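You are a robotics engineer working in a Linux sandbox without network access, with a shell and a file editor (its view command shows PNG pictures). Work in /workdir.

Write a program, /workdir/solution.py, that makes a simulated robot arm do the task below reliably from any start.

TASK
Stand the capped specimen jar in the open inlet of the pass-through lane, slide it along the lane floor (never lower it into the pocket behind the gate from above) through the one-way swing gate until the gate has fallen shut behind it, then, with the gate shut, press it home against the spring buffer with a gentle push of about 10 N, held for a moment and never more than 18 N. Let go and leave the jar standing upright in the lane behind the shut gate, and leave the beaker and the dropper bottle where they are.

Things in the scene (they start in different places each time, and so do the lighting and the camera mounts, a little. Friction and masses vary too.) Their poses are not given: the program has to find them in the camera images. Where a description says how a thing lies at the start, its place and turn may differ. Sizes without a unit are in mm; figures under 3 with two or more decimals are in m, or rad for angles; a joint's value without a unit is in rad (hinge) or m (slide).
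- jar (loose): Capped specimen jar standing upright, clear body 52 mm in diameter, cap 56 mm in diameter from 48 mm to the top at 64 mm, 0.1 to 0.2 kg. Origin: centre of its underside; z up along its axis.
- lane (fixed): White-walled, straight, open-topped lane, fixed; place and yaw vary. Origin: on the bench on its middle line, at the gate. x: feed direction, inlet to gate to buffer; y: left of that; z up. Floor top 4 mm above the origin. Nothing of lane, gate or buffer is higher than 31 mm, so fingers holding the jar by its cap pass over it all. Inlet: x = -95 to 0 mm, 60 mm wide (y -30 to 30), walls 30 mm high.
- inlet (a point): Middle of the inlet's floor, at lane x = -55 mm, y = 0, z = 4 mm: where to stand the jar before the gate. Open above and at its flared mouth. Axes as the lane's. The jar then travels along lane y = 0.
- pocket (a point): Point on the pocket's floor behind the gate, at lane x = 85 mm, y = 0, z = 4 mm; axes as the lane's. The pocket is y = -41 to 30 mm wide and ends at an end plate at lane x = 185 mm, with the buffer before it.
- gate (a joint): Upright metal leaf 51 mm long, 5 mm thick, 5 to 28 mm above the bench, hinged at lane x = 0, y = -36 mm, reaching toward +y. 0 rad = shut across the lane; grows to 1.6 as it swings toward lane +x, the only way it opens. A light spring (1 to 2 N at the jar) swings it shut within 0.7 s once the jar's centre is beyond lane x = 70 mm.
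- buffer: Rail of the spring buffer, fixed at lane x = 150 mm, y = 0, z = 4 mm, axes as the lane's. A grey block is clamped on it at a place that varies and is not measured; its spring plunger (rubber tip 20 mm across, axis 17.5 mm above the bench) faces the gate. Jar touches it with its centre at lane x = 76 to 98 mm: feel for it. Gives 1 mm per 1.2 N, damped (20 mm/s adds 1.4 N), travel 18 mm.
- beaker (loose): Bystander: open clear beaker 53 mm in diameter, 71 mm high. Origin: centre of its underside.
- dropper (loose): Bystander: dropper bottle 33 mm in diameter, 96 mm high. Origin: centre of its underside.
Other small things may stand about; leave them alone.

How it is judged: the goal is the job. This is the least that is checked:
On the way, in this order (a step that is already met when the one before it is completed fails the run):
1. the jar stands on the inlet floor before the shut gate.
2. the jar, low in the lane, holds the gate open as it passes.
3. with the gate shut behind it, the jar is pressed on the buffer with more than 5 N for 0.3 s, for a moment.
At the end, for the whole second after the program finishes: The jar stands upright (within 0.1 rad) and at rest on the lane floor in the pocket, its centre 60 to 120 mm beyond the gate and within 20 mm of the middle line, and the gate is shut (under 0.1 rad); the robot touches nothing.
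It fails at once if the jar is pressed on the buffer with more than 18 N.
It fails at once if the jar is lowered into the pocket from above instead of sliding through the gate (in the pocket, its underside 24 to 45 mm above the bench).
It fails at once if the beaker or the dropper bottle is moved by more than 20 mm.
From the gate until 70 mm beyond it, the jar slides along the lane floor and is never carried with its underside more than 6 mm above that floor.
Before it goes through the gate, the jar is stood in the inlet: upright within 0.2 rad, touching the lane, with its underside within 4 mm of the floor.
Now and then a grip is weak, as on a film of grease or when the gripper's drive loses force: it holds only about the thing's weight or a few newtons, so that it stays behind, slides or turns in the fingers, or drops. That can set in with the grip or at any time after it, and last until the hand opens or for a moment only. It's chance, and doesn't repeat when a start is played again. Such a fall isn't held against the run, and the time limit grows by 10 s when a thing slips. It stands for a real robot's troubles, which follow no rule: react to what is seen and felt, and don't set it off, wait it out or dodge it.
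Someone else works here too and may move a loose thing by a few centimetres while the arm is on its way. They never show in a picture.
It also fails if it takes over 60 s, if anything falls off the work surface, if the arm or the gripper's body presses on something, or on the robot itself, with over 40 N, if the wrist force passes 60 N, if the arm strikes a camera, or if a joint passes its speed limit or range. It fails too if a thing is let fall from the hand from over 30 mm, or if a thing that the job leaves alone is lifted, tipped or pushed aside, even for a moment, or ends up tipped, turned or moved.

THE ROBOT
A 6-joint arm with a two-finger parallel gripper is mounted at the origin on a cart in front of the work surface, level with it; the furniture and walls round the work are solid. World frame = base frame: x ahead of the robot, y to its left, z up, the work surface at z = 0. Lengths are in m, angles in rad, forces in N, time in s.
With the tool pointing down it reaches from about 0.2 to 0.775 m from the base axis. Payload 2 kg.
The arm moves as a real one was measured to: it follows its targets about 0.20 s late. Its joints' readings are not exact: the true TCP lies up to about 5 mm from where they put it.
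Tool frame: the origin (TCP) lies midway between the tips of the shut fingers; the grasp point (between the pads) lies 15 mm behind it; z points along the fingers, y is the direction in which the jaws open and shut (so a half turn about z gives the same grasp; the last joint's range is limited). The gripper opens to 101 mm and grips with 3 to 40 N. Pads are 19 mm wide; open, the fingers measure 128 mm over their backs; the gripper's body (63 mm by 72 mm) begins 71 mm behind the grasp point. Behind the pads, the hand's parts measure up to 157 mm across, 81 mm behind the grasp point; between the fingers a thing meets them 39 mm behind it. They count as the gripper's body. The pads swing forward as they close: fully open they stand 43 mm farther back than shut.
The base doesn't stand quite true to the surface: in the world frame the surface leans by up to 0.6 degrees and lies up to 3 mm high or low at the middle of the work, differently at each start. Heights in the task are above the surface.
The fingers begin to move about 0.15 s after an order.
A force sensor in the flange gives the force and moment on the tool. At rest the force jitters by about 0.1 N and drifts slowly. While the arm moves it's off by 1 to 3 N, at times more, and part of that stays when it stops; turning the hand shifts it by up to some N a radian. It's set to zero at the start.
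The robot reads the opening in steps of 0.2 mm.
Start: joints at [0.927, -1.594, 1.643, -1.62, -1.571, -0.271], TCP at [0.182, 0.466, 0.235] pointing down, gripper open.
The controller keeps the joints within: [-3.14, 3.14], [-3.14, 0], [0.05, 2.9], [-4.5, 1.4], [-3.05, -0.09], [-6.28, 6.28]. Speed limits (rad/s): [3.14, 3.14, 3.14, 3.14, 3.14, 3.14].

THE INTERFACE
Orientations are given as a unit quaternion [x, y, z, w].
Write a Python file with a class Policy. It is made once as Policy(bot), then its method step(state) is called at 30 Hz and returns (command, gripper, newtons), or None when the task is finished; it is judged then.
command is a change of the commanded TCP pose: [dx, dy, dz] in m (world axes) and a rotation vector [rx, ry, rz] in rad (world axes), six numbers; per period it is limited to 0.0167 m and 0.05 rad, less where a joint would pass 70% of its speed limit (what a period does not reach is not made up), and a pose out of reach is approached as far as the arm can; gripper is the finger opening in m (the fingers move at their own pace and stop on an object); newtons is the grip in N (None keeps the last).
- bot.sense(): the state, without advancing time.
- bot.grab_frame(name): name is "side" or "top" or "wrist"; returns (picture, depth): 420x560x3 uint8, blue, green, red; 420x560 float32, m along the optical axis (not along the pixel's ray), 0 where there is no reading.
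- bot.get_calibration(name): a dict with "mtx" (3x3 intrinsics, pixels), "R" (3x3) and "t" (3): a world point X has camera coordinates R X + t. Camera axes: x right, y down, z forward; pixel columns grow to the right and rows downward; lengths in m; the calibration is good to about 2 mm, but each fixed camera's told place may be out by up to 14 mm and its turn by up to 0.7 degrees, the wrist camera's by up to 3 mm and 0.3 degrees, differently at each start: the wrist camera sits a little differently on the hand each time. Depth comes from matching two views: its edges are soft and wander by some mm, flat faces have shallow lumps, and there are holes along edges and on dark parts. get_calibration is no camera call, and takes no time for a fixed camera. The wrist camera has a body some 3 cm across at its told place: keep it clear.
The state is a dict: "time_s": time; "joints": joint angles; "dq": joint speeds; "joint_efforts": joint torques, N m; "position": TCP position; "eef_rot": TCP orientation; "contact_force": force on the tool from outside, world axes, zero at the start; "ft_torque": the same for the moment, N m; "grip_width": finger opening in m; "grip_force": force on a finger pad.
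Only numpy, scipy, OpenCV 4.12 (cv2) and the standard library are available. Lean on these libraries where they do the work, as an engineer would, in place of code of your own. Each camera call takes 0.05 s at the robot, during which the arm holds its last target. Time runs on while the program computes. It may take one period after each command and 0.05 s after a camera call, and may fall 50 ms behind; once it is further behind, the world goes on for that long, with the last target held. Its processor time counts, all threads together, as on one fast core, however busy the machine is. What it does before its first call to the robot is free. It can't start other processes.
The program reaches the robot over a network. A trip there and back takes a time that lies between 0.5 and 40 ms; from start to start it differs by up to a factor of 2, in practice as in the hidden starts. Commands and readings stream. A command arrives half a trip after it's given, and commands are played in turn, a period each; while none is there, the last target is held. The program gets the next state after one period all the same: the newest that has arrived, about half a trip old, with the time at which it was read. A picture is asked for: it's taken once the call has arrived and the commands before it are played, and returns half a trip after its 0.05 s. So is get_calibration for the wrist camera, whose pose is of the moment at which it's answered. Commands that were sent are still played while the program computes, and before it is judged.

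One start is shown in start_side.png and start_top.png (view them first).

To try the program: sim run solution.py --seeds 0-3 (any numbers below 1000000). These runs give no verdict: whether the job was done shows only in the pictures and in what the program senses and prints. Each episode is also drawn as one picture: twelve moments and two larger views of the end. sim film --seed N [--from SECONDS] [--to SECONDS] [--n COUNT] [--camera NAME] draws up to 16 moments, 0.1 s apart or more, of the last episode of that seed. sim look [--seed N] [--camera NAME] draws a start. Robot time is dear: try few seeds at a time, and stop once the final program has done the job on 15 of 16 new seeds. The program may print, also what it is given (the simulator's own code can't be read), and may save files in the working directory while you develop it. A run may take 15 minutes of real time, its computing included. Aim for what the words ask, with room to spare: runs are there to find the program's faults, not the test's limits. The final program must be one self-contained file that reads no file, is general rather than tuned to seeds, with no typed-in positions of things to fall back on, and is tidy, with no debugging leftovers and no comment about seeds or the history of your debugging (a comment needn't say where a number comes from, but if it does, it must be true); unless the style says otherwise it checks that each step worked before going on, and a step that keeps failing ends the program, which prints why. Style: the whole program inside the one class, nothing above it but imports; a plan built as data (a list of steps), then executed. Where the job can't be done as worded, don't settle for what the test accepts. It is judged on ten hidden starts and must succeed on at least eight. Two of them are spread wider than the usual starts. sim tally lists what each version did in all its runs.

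View /workdir/start_side.png

View /workdir/start_top.png

```bash
cd /workdir; ls -la; sim --help; sim run --help; sim look --help; sim film --help; nproc; python3 -c "import cv2,scipy,numpy;print(cv2.__version__,scipy.__version__,numpy.__version__)"
```

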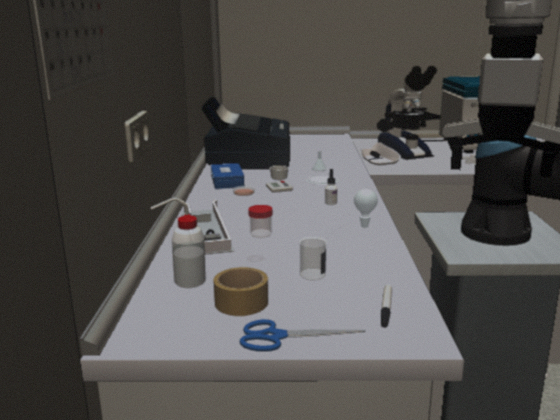

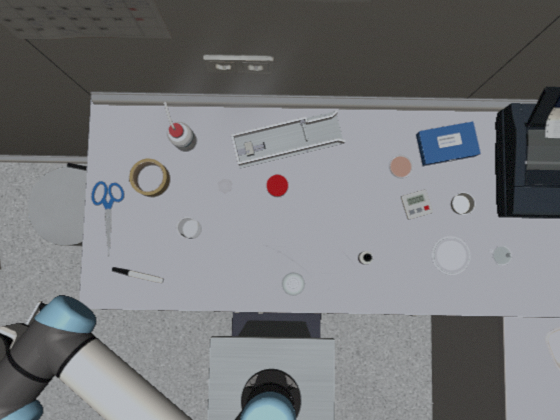

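```text
total 688
drwxr-xr-x  3 agent agent   4096 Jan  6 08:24 .
drwxr-xr-x 23 root  root    4096 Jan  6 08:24 ..
drwxr-xr-x  2 agent agent   4096 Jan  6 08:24 pics
-rw-r--r--  1 agent agent 372301 Jan  1  1970 start_side.png
-rw-r--r--  1 agent agent 319172 Jan  1  1970 start_top.png
usage: sim [-h] {run,look,film,tally} ...

positional arguments:
  {run,look,film,tally}

options:
  -h, --help            show this help message and exit
usage: sim run [-h] [--seeds SEEDS] [--film] program

positional arguments:
  program

options:
  -h, --help     show this help message and exit
  --seeds SEEDS
  --film
usage: sim look [-h] [--seed SEED] [--camera CAMERA]

options:
  -h, --help       show this help message and exit
  --seed SEED
  --camera CAMERA
usage: sim film [-h] [--seed SEED] [--from START] [--to STOP] [--n N]
                [--camera CAMERA]

options:
  -h, --help       show this help message and exit
  --seed SEED
  --from START
  --to STOP
  --n N
  --camera CAMERA
4
4.12.0 1.16.1 2.3.5
```

```bash
cd /workdir; mkdir -p data; cat > grab.py <<'E'
import numpy as np, pickle, time, os
class Policy:
    def __init__(s, bot):
        d={}
        for n in ("top","side","wrist"):
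            d[n]=(bot.grab_frame(n),bot.get_calibration(n))
        d['state']=bot.sense()
        k=len(os.listdir('/workdir/data'))
        pickle.dump(d,open('/workdir/data/s%d_%d.pkl'%(k,int(d['top'][0][0].sum())%100000),'wb'))
        print(k,d['state'],[ (n,d[n][1]) for n in ("top","side","wrist")] if k==0 else '')
    def step(s,st): return None
E
time sim run grab.py --seeds 0-7; ls data pics; sim tally
```

```text
seed 0: ran (1.52 s)
  peaks (forces smoothed over 0.04 s; joint_speed as a share of its limit): {'wrist_N': 0.03, 'joint_speed': 0.0}
  printed:
    0 {'time_s': 0.2167, 'joints': array([ 0.9267  , -1.5939  ,  1.6434  , -1.6203  , -1.5708  , -0.271308]), 'dq': array([-0.00038165, -0.00034593,  0.00105226,  0.00102002,  0.00052001,
            0.00016949]), 'joint_efforts': array([-3.16255796e-02, -2.17620851e+01, -2.24978830e+01, -2.36811614e+00,
           -2.24634423e-04,  1.84761547e-02]), 'position': array([0.18209991, 0.46565327, 0.23499387]), 'eef_rot': array([8.25897589e-01, 5.63820159e-01, 2.33000384e-06, 1.14773690e-06]), 'contact_force': array([-0.05506189,  0.11326613,  0.01907365]), 'ft_torque': array([ 0.00288097, -0.00160326, -0.001835  ]), 'grip_force': 0.0, 'grip_width': 0.10081000000000001} [('top', {'mtx': array([[518.42054444,   0.        , 284.11753774],
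           [  0.        , 518.42054444, 205.31223196],
           [  0.        ,   0.        ,   1.        ]]), 'R': array([[-0.00302317, -0.99998576, -0.00439802],
           [-0.99502843,  0.00344593, -0.09953161],
           [ 0.09954535,  0.00407525, -0.99502468]]), 't': array([-0.01268956,  0.51362596,  1.31390867])}), ('side', {'mtx': array([[566.55468136,   0.        , 281.02864764],
           [  0.        , 566.55468136, 210.19874203],
           [  0.        ,   0.        ,   1.        ]]), 'R': array([[-0.99915706, -0.04033769, -0.00761824],
           [-0.00538921,  0.31286685, -0.94978171],
           [ 0.0406955 , -0.94894004, -0.31282051]]), 't': array([0.48901513, 0.0523164 , 1.28524663])}), ('wrist', {'mtx': array([[291.18424236,   0.        , 283.67281345],
           [  0.        , 291.18424236, 206.87827576],
           [  0.        ,   0.        ,   1.        ]]), 'R': array([[ 9.31318013e-01, -3.64205974e-01,  8.75607901e-04],
           [-3.34583146e-01, -8.54614227e-01,  3.97100290e-01],
           [-1.43877991e-01, -3.70119617e-01, -9.17774805e-01]]), 't': array([-0.0103263 ,  0.37895132,  0.60945465])})]
seed 1: ran (1.57 s)
  peaks (forces smoothed over 0.04 s; joint_speed as a share of its limit): {'wrist_N': 0.02, 'joint_speed': 0.0}
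  printed:
    3 {'time_s': 0.2583, 'joints': array([ 0.9267  , -1.593912,  1.6434  , -1.6203  , -1.5708  , -0.271308]), 'dq': array([ 0.00097285, -0.00014584, -0.00138401, -0.00106465,  0.00070562,
            0.00058637]), 'joint_efforts': array([-2.02958833e-01, -2.13923703e+01, -2.24968122e+01, -2.42153809e+00,
            4.27160371e-03,  7.90254842e-03]), 'position': array([0.18209939, 0.46565258, 0.23499965]), 'eef_rot': array([ 8.25897589e-01,  5.63820159e-01,  8.01072240e-06, -7.83438032e-07]), 'contact_force': array([-0.23437415,  0.17893965, -0.08465617]), 'ft_torque': array([ 0.00260573,  0.00355924, -0.00160606]), 'grip_force': 0.0, 'grip_width': 0.10081000000000001} 
seed 2: ran (1.55 s)
  peaks (forces smoothed over 0.04 s; joint_speed as a share of its limit): {'wrist_N': 0.02, 'joint_speed': 0.0}
  printed:
    2 {'time_s': 0.2417, 'joints': array([ 0.926688, -1.593888,  1.6434  , -1.620288, -1.570788, -0.271296]), 'dq': array([ 0.00074128, -0.00044992, -0.00018108,  0.00061804, -0.00014617,
            0.00125946]), 'joint_efforts': array([ 3.03725015e-02, -2.19022622e+01, -2.24982103e+01, -2.38582564e+00,
           -1.04635829e-02, -1.09115200e-02]), 'position': array([0.18210041, 0.46565098, 0.23498689]), 'eef_rot': array([ 8.25904355e-01,  5.63810248e-01, -1.09626082e-05, -6.70631798e-07]), 'contact_force': array([0.17969797, 0.01256411, 0.0079899 ]), 'ft_torque': array([0.0021881 , 0.00494743, 0.00148149]), 'grip_force': 0.0, 'grip_width': 0.10081000000000001} 
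seed 3: ran (1.53 s)
  peaks (forces smoothed over 0.04 s; joint_speed as a share of its limit): {'wrist_N': 0.02, 'joint_speed': 0.0}
  printed:
    1 {'time_s': 0.225, 'joints': array([ 0.9267  , -1.593888,  1.6434  , -1.6203  , -1.5708  , -0.271308]), 'dq': array([ 0.00044235, -0.00057541,  0.00105561, -0.00092587,  0.00168765,
            0.00027257]), 'joint_efforts': array([ 2.49159699e-01, -2.19698211e+01, -2.25063932e+01, -2.36240239e+00,
            1.13908661e-02, -1.18419087e-02]), 'position': array([0.18210043, 0.46565396, 0.23498809]), 'eef_rot': array([ 8.25897589e-01,  5.63820159e-01, -3.35071473e-06,  3.07891183e-06]), 'contact_force': array([-0.19428256, -0.45266131, -0.26297773]), 'ft_torque': array([0.00261983, 0.00629423, 0.0016815 ]), 'grip_force': 0.0, 'grip_width': 0.10081000000000001} 
seed 4: ran (1.56 s)
  peaks (forces smoothed over 0.04 s; joint_speed as a share of its limit): {'wrist_N': 0.03, 'joint_speed': 0.0}
  printed:
    7 {'time_s': 0.25, 'joints': array([ 0.9267  , -1.5939  ,  1.6434  , -1.6203  , -1.570788, -0.271296]), 'dq': array([-0.00110908,  0.0014722 , -0.00104697,  0.00193332, -0.00048638,
            0.0020877 ]), 'joint_efforts': array([-1.65571148e-01, -2.14137942e+01, -2.25216875e+01, -2.41758405e+00,
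           -1.59200186e-02, -1.86847301e-02]), 'position': array([0.18209671, 0.46565567, 0.23499387]), 'eef_rot': array([ 8.25900972e-01,  5.63815204e-01,  3.98801706e-07, -4.53298406e-06]), 'contact_force': array([0.1520641 , 0.04828801, 0.02487368]), 'ft_torque': array([-0.0069977 , -0.00677856, -0.00521865]), 'grip_force': 0.0, 'grip_width': 0.10081000000000001} 
seed 5: ran (1.52 s)
  peaks (forces smoothed over 0.04 s; joint_speed as a share of its limit): {'wrist_N': 0.02, 'joint_speed': 0.0}
  printed:
    4 {'time_s': 0.2167, 'joints': array([ 0.9267  , -1.593888,  1.6434  , -1.6203  , -1.5708  , -0.271296]), 'dq': array([ 0.00052813, -0.00015326,  0.00032515, -0.00023203, -0.00101114,
            0.00077137]), 'joint_efforts': array([-1.59084553e-03, -2.19046243e+01, -2.24938161e+01, -2.38134708e+00,
            4.98887341e-03, -8.54553266e-04]), 'position': array([0.18210043, 0.46565396, 0.23498809]), 'eef_rot': array([ 8.25900972e-01,  5.63815204e-01, -3.35069625e-06,  3.07893194e-06]), 'contact_force': array([-0.02430727, -0.45033388, -0.18015993]), 'ft_torque': array([ 0.00029606, -0.00425753,  0.00580758]), 'grip_force': 0.0, 'grip_width': 0.10081000000000001} 
seed 6: ran (1.58 s)
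  peaks (forces smoothed over 0.04 s; joint_speed as a share of its limit): {'wrist_N': 0.02, 'joint_speed': 0.0}
  printed:
    5 {'time_s': 0.2667, 'joints': array([ 0.926688, -1.5939  ,  1.6434  , -1.6203  , -1.5708  , -0.271308]), 'dq': array([ 0.00096826,  0.0016269 , -0.0009668 , -0.0001428 ,  0.00210022,
           -0.00074712]), 'joint_efforts': array([-1.92516788e-01, -2.14887832e+01, -2.25005003e+01, -2.39432630e+00,
           -2.56925722e-02, -2.40456534e-03]), 'position': array([0.1821055 , 0.46565108, 0.23499387]), 'eef_rot': array([8.25900972e-01, 5.63815204e-01, 2.32999695e-06, 1.14775088e-06]), 'contact_force': array([-0.06455665,  0.2752815 ,  0.10078362]), 'ft_torque': array([-0.0038144 , -0.00769258,  0.00657772]), 'grip_force': 0.0, 'grip_width': 0.10081000000000001} 
seed 7: ran (1.56 s)
  peaks (forces smoothed over 0.04 s; joint_speed as a share of its limit): {'wrist_N': 0.02, 'joint_speed': 0.0}
  printed:
    6 {'time_s': 0.25, 'joints': array([ 0.9267  , -1.5939  ,  1.6434  , -1.6203  , -1.570812, -0.271296]), 'dq': array([ 6.68607938e-04,  8.38220266e-04,  2.51869710e-03, -1.28520947e-03,
           -5.43758058e-05, -1.25185480e-03]), 'joint_efforts': array([ 9.25699075e-02, -2.20084349e+01, -2.24672199e+01, -2.37148818e+00,
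           -1.17113205e-02, -2.52144203e-02]), 'position': array([0.18210311, 0.46565086, 0.23499387]), 'eef_rot': array([8.25900972e-01, 5.63815204e-01, 4.26121974e-06, 6.82842989e-06]), 'contact_force': array([-0.06362173, -0.04694921,  0.03149246]), 'ft_torque': array([ 0.00122273, -0.006101  ,  0.00055456]), 'grip_force': 0.0, 'grip_width': 0.10081000000000001} 
8 run
data:
s0_84976.pkl
s1_42141.pkl
s2_15327.pkl
s3_97343.pkl
s4_69256.pkl
s5_10210.pkl
s6_9190.pkl
s7_64589.pkl

pics:
version 1, grab.py: 8 runs, on seeds 0-7; peak wrist force 0 N, highest fall 0 mm, largest shift of a thing to be left alone 0 mm
The program as it stands hasn't run.

real	0m12.197s
user	0m0.024s
sys	0m0.008s
```

```bash
cd /workdir; cat > v1.py <<'E'
import pickle,glob,cv2,numpy as np
fs=sorted(glob.glob('data/s*.pkl'))
T=[];H=[]
for f in fs:
    d=pickle.load(open(f,'rb'))
    (im,dp),c=d['top']
    v,u=np.mgrid[:420,:560]
    K=c['mtx'];P=np.stack([(u-K[0,2])/K[0,0]*dp,(v-K[1,2])/K[1,1]*dp,dp],-1)
    W=(P-c['t'])@c['R']
    z=W[...,2]
    h=cv2.applyColorMap(np.clip((z+.02)/.11*255,0,255).astype(np.uint8),cv2.COLORMAP_JET);h[dp==0]=0
    T.append(np.hstack([cv2.resize(x[70:330,100:460],None,fx=1.4,fy=1.4,interpolation=cv2.INTER_CUBIC) for x in (im,h)]))
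cv2.imwrite('a.png',np.vstack([np.hstack(T[i:i+2]) for i in range(0,8,2)]))
d=pickle.load(open(fs[0],'rb'))
(im,dp),c=d['wrist']
cv2.imwrite('b.png',np.hstack([im,cv2.applyColorMap(np.clip(dp/.6*255,0,255).astype(np.uint8),cv2.COLORMAP_JET)]))
from scipy.spatial.transform import Rotation as R
st=d['state'];Rt=R.from_quat(st['eef_rot']).as_matrix()
print(Rt, Rt.T@(-c['R'].T@c['t']-st['position']), Rt.T@c['R'].T)
for n in('top','side'):
    c=d[n][1];print(-c['R'].T@c['t'])
E
python3 v1.py
```

View /workdir/a.png

View /workdir/b.png

```text
[[ 3.64213656e-01  9.31315421e-01  5.14292351e-06]
 [ 9.31315421e-01 -3.64213656e-01  7.31579990e-07]
 [ 2.55445470e-06  4.52323254e-06 -1.00000000e+00]] [ 0.08981401  0.00996913 -0.17387535] [[ 8.10107594e-06 -9.17774145e-01 -3.97102780e-01]
 [ 9.99999621e-01 -3.38475181e-04  8.02675928e-04]
 [-8.71084649e-04 -3.97102636e-01  9.17773794e-01]]
[ 0.38024058 -0.01981381  1.35843776]
[0.43658111 1.22297967 0.45546609]
```

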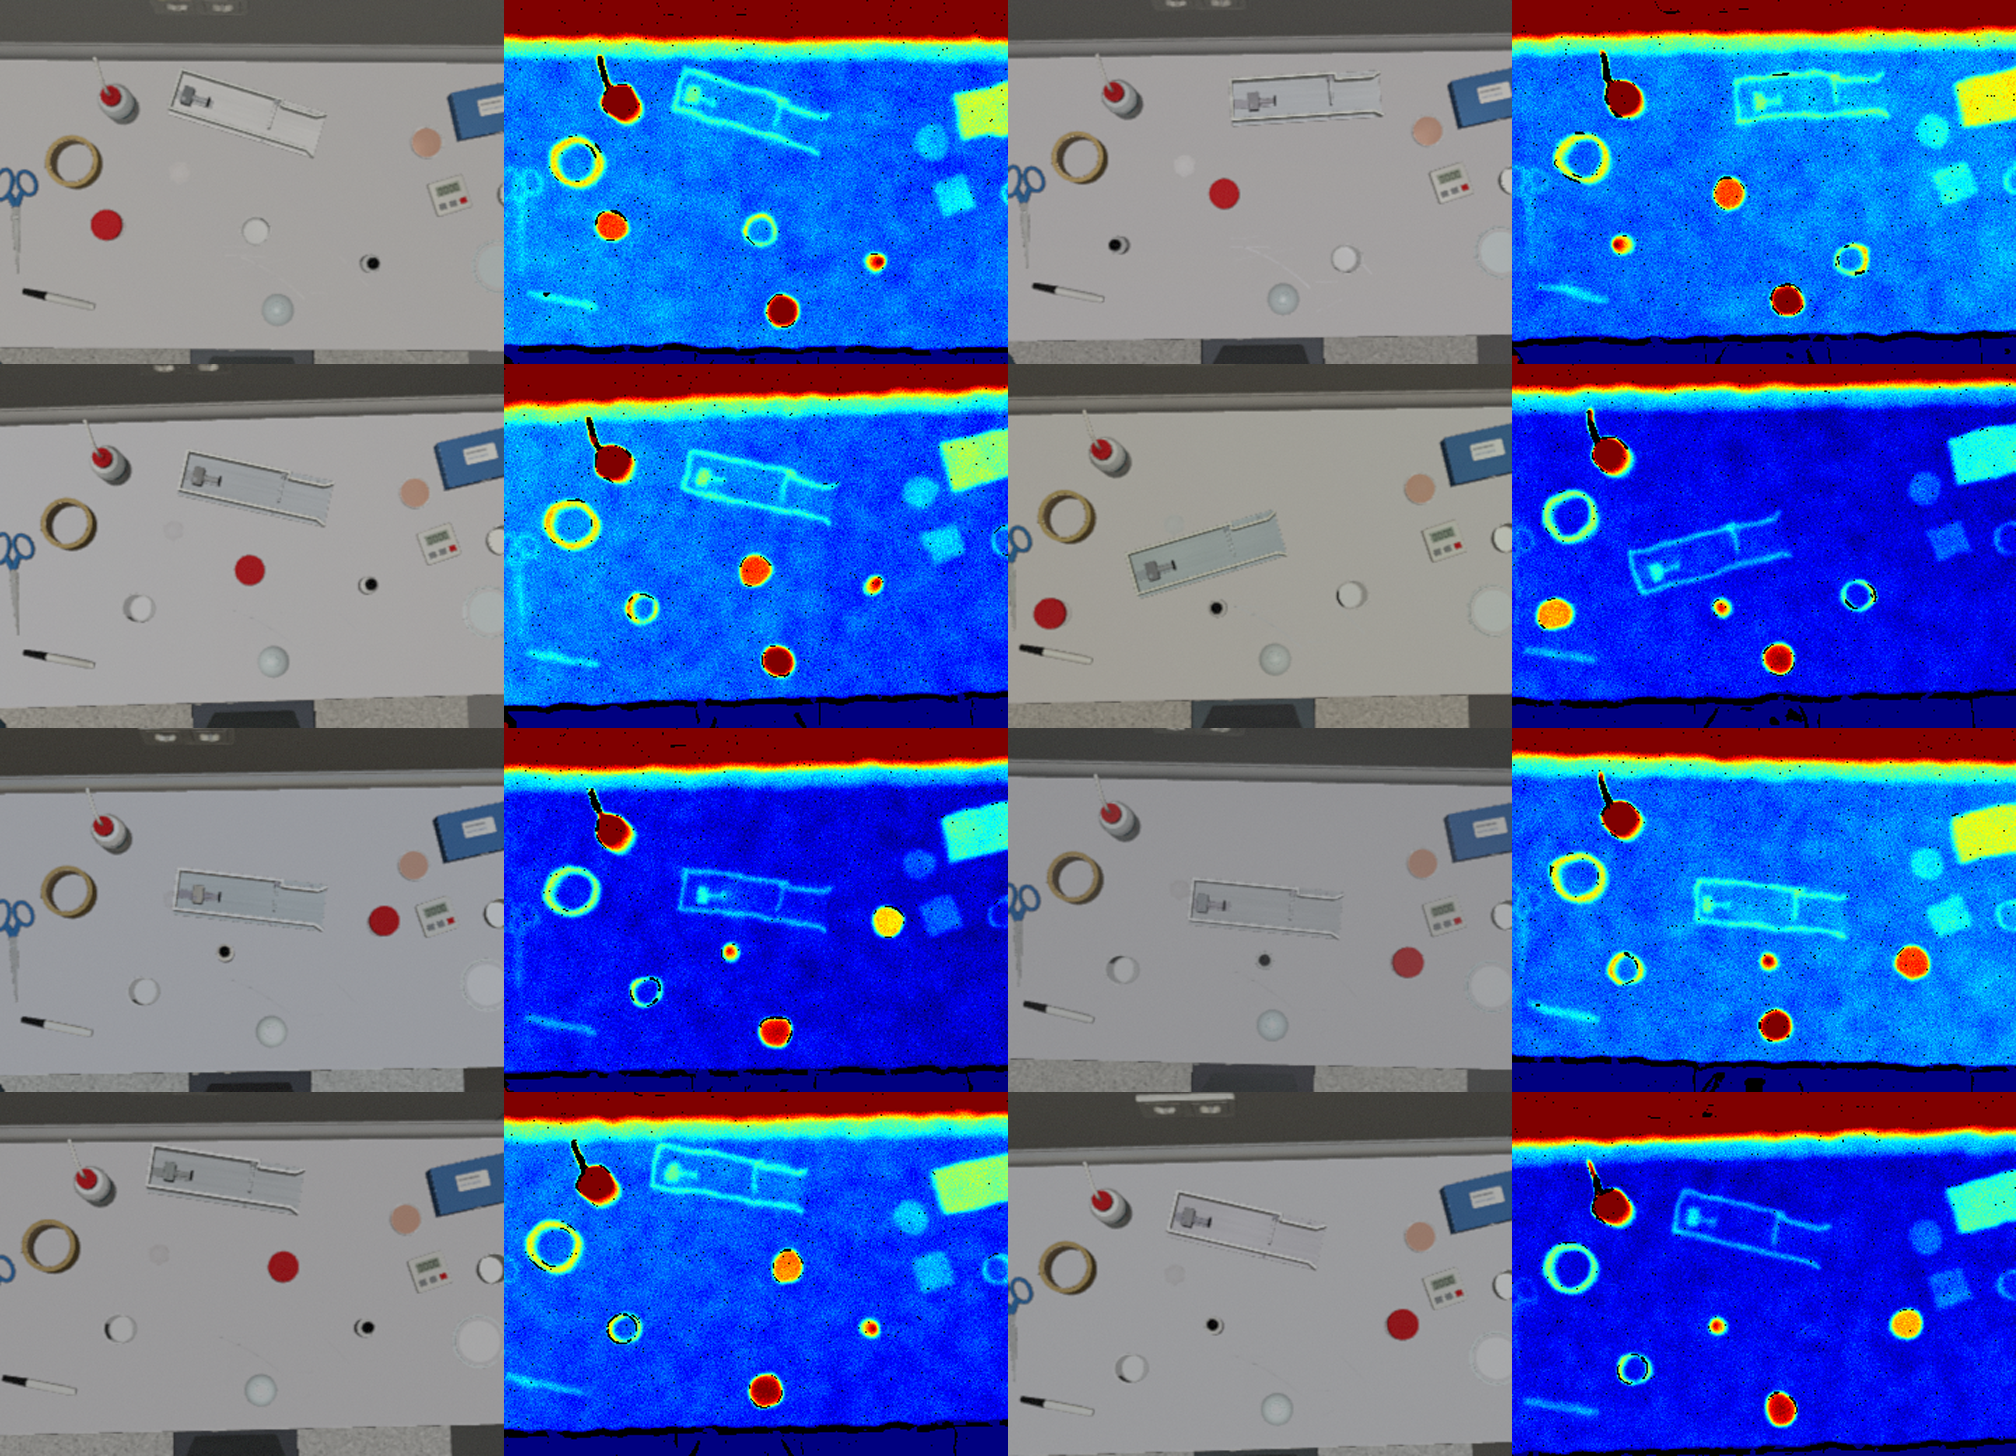

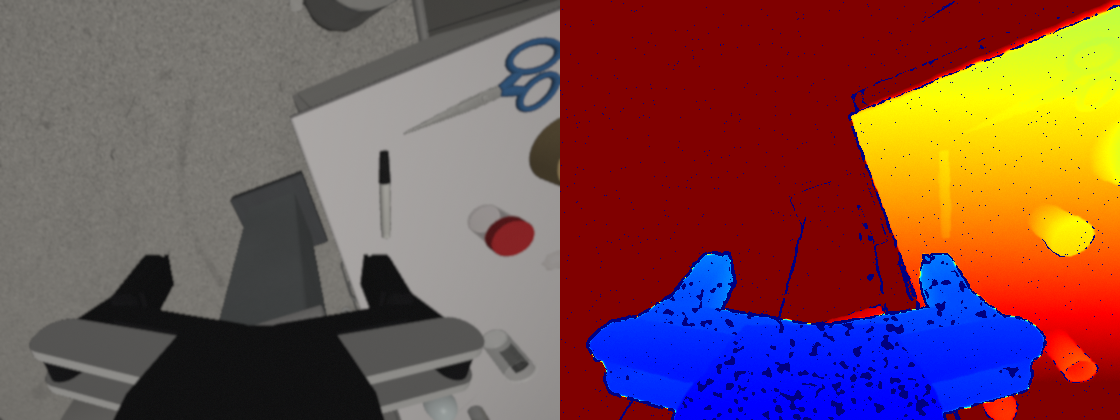

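```bash
cd /workdir; cat > p1.py <<'E'
import pickle,glob,cv2,numpy as np,time
from scipy import ndimage
def cloud(dp,c):
    v,u=np.mgrid[:420,:560];K=c['mtx']
    P=np.stack([(u-K[0,2])/K[0,0]*dp,(v-K[1,2])/K[1,1]*dp,dp],-1)
    return (P-c['t'])@c['R']
def plane(P):
    z0=np.median(P[:,2]);A=np.c_[P[:,:2],np.ones(len(P))];p=np.array([0,0,z0])
    for tol in(.015,.008,.005,.004):
        k=abs(A@p-P[:,2])<tol;p=np.linalg.lstsq(A[k],P[k,2],rcond=None)[0]
    return p
if __name__=='__main__':
  out=[]
  for f in sorted(glob.glob('data/s*.pkl')):
    d=pickle.load(open(f,'rb'));(im,dp),c=d['top']
    W=cloud(dp,c);ok=(dp>0)&(abs(W[...,2])<.04)&(abs(W[...,0]-.5)<.25)&(abs(W[...,1])<.45)
    p=plane(W[ok]);h=W[...,2]-W[...,:2]@p[:2]-p[2]
    print(f,p.round(4),np.std(h[ok&(abs(h)<.006)]).round(4), 'wall',np.median(W[(h>.1)&(h<.3)&(W[...,0]>.7)&(abs(W[...,1])<.3)][:,0]))
    hsv=cv2.cvtColor(im,cv2.COLOR_BGR2HSV)
    red=((hsv[...,0]<8)|(hsv[...,0]>170))&(hsv[...,1]>120)
    n,l,s,_=cv2.connectedComponentsWithStats(red.astype(np.uint8))
    for i in range(1,n):
        m=(l==i)&(dp>0)
        if m.sum()>10:print('  ',s[i,4],np.median(W[m],0).round(3),np.median(h[m]).round(4),np.median(hsv[m],0))
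    g=.003;ok=dp>0;ix=((W[ok][:,0]-.15)/g).astype(int);iy=((W[ok][:,1]+.55)/g).astype(int);k=(ix>=0)&(ix<230)&(iy>=0)&(iy<370)
    H=np.full((230,370),-1.);np.maximum.at(H,(ix[k],iy[k]),h[ok][k])
    out.append(cv2.applyColorMap(np.clip((H+.01)/.16*255,0,255).astype(np.uint8),cv2.COLORMAP_TURBO)[::-1,::-1])
  cv2.imwrite('a.png',cv2.resize(np.vstack([np.hstack(out[:2]),np.hstack(out[2:4])]),None,fx=2.5,fy=2.5,interpolation=0))
E
python3 p1.py
```

View /workdir/a.png

```text
data/s0_84976.pkl [-0.0021  0.0072  0.0072] 0.0028 wall 0.7868716883890471
   137 [0.663 0.236 0.136] 0.1284 [179. 210. 141.]
   15 [ 0.493 -0.393  0.021] 0.018 [  1. 185. 150.]
   378 [0.446 0.256 0.069] 0.0609 [179. 210. 165.]
data/s1_42141.pkl [ 0.0074 -0.0053  0.0033] 0.0028 wall 0.776698123560977
   134 [0.653 0.227 0.133] 0.1264 [179. 211. 141.]
   350 [0.48  0.042 0.067] 0.0604 [179. 209. 165.]
   15 [ 0.492 -0.404  0.023] 0.0136 [  1. 181. 154.]
data/s2_15327.pkl [0.0059 0.0108 0.0015] 0.0028 wall 0.7897712837674458
   139 [0.666 0.241 0.136] 0.1282 [178. 212. 140.]
   17 [ 0.501 -0.392  0.014] 0.0141 [  1. 180. 153.]
   347 [ 0.466 -0.009  0.069] 0.0645 [179. 212. 154.]
data/s3_97343.pkl [-0.0116  0.0087 -0.0014] 0.0028 wall 0.7722095519986687
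   146 [0.646 0.255 0.122] 0.1288 [  2.  210.5 141. ]
   17 [ 0.481 -0.377  0.004] 0.0146 [  1. 181. 148.]
   392 [0.37  0.364 0.059] 0.0611 [179. 212. 147.]
data/s4_69256.pkl [-0.0007  0.0086 -0.0078] 0.0028 wall 0.7792615136454392
   136 [0.657 0.235 0.121] 0.1272 [179. 211. 139.]
   350 [ 0.486 -0.259  0.052] 0.062 [179. 215. 139.]
   14 [ 0.488 -0.393  0.005] 0.0167 [ 89.  187.5 140. ]
data/s5_10210.pkl [-0.0045 -0.0051  0.0082] 0.0028 wall 0.7771567297024901
   125 [0.65  0.235 0.132] 0.1276 [179. 175. 134.]
   13 [ 0.491 -0.396  0.022] 0.0138 [179. 149. 135.]
   348 [ 0.409 -0.296  0.07 ] 0.0621 [179. 154. 136.]
data/s6_9190.pkl [ 0.0137  0.0072 -0.0056] 0.0028 wall 0.776959633409558
   140 [0.65  0.236 0.134] 0.1294 [179. 213. 140.]
   363 [ 0.509 -0.097  0.061] 0.0602 [179. 214. 140.]
   17 [ 0.494 -0.395  0.012] 0.0141 [  1. 172. 141.]
data/s7_64589.pkl [-0.0085  0.0003 -0.0038] 0.0028 wall 0.7723672779687347
   137 [0.647 0.243 0.121] 0.1303 [179. 212. 141.]
   15 [ 0.478 -0.385  0.007] 0.0147 [178. 195. 141.]
   383 [ 0.422 -0.27   0.055] 0.0624 [179. 213. 141.]
```

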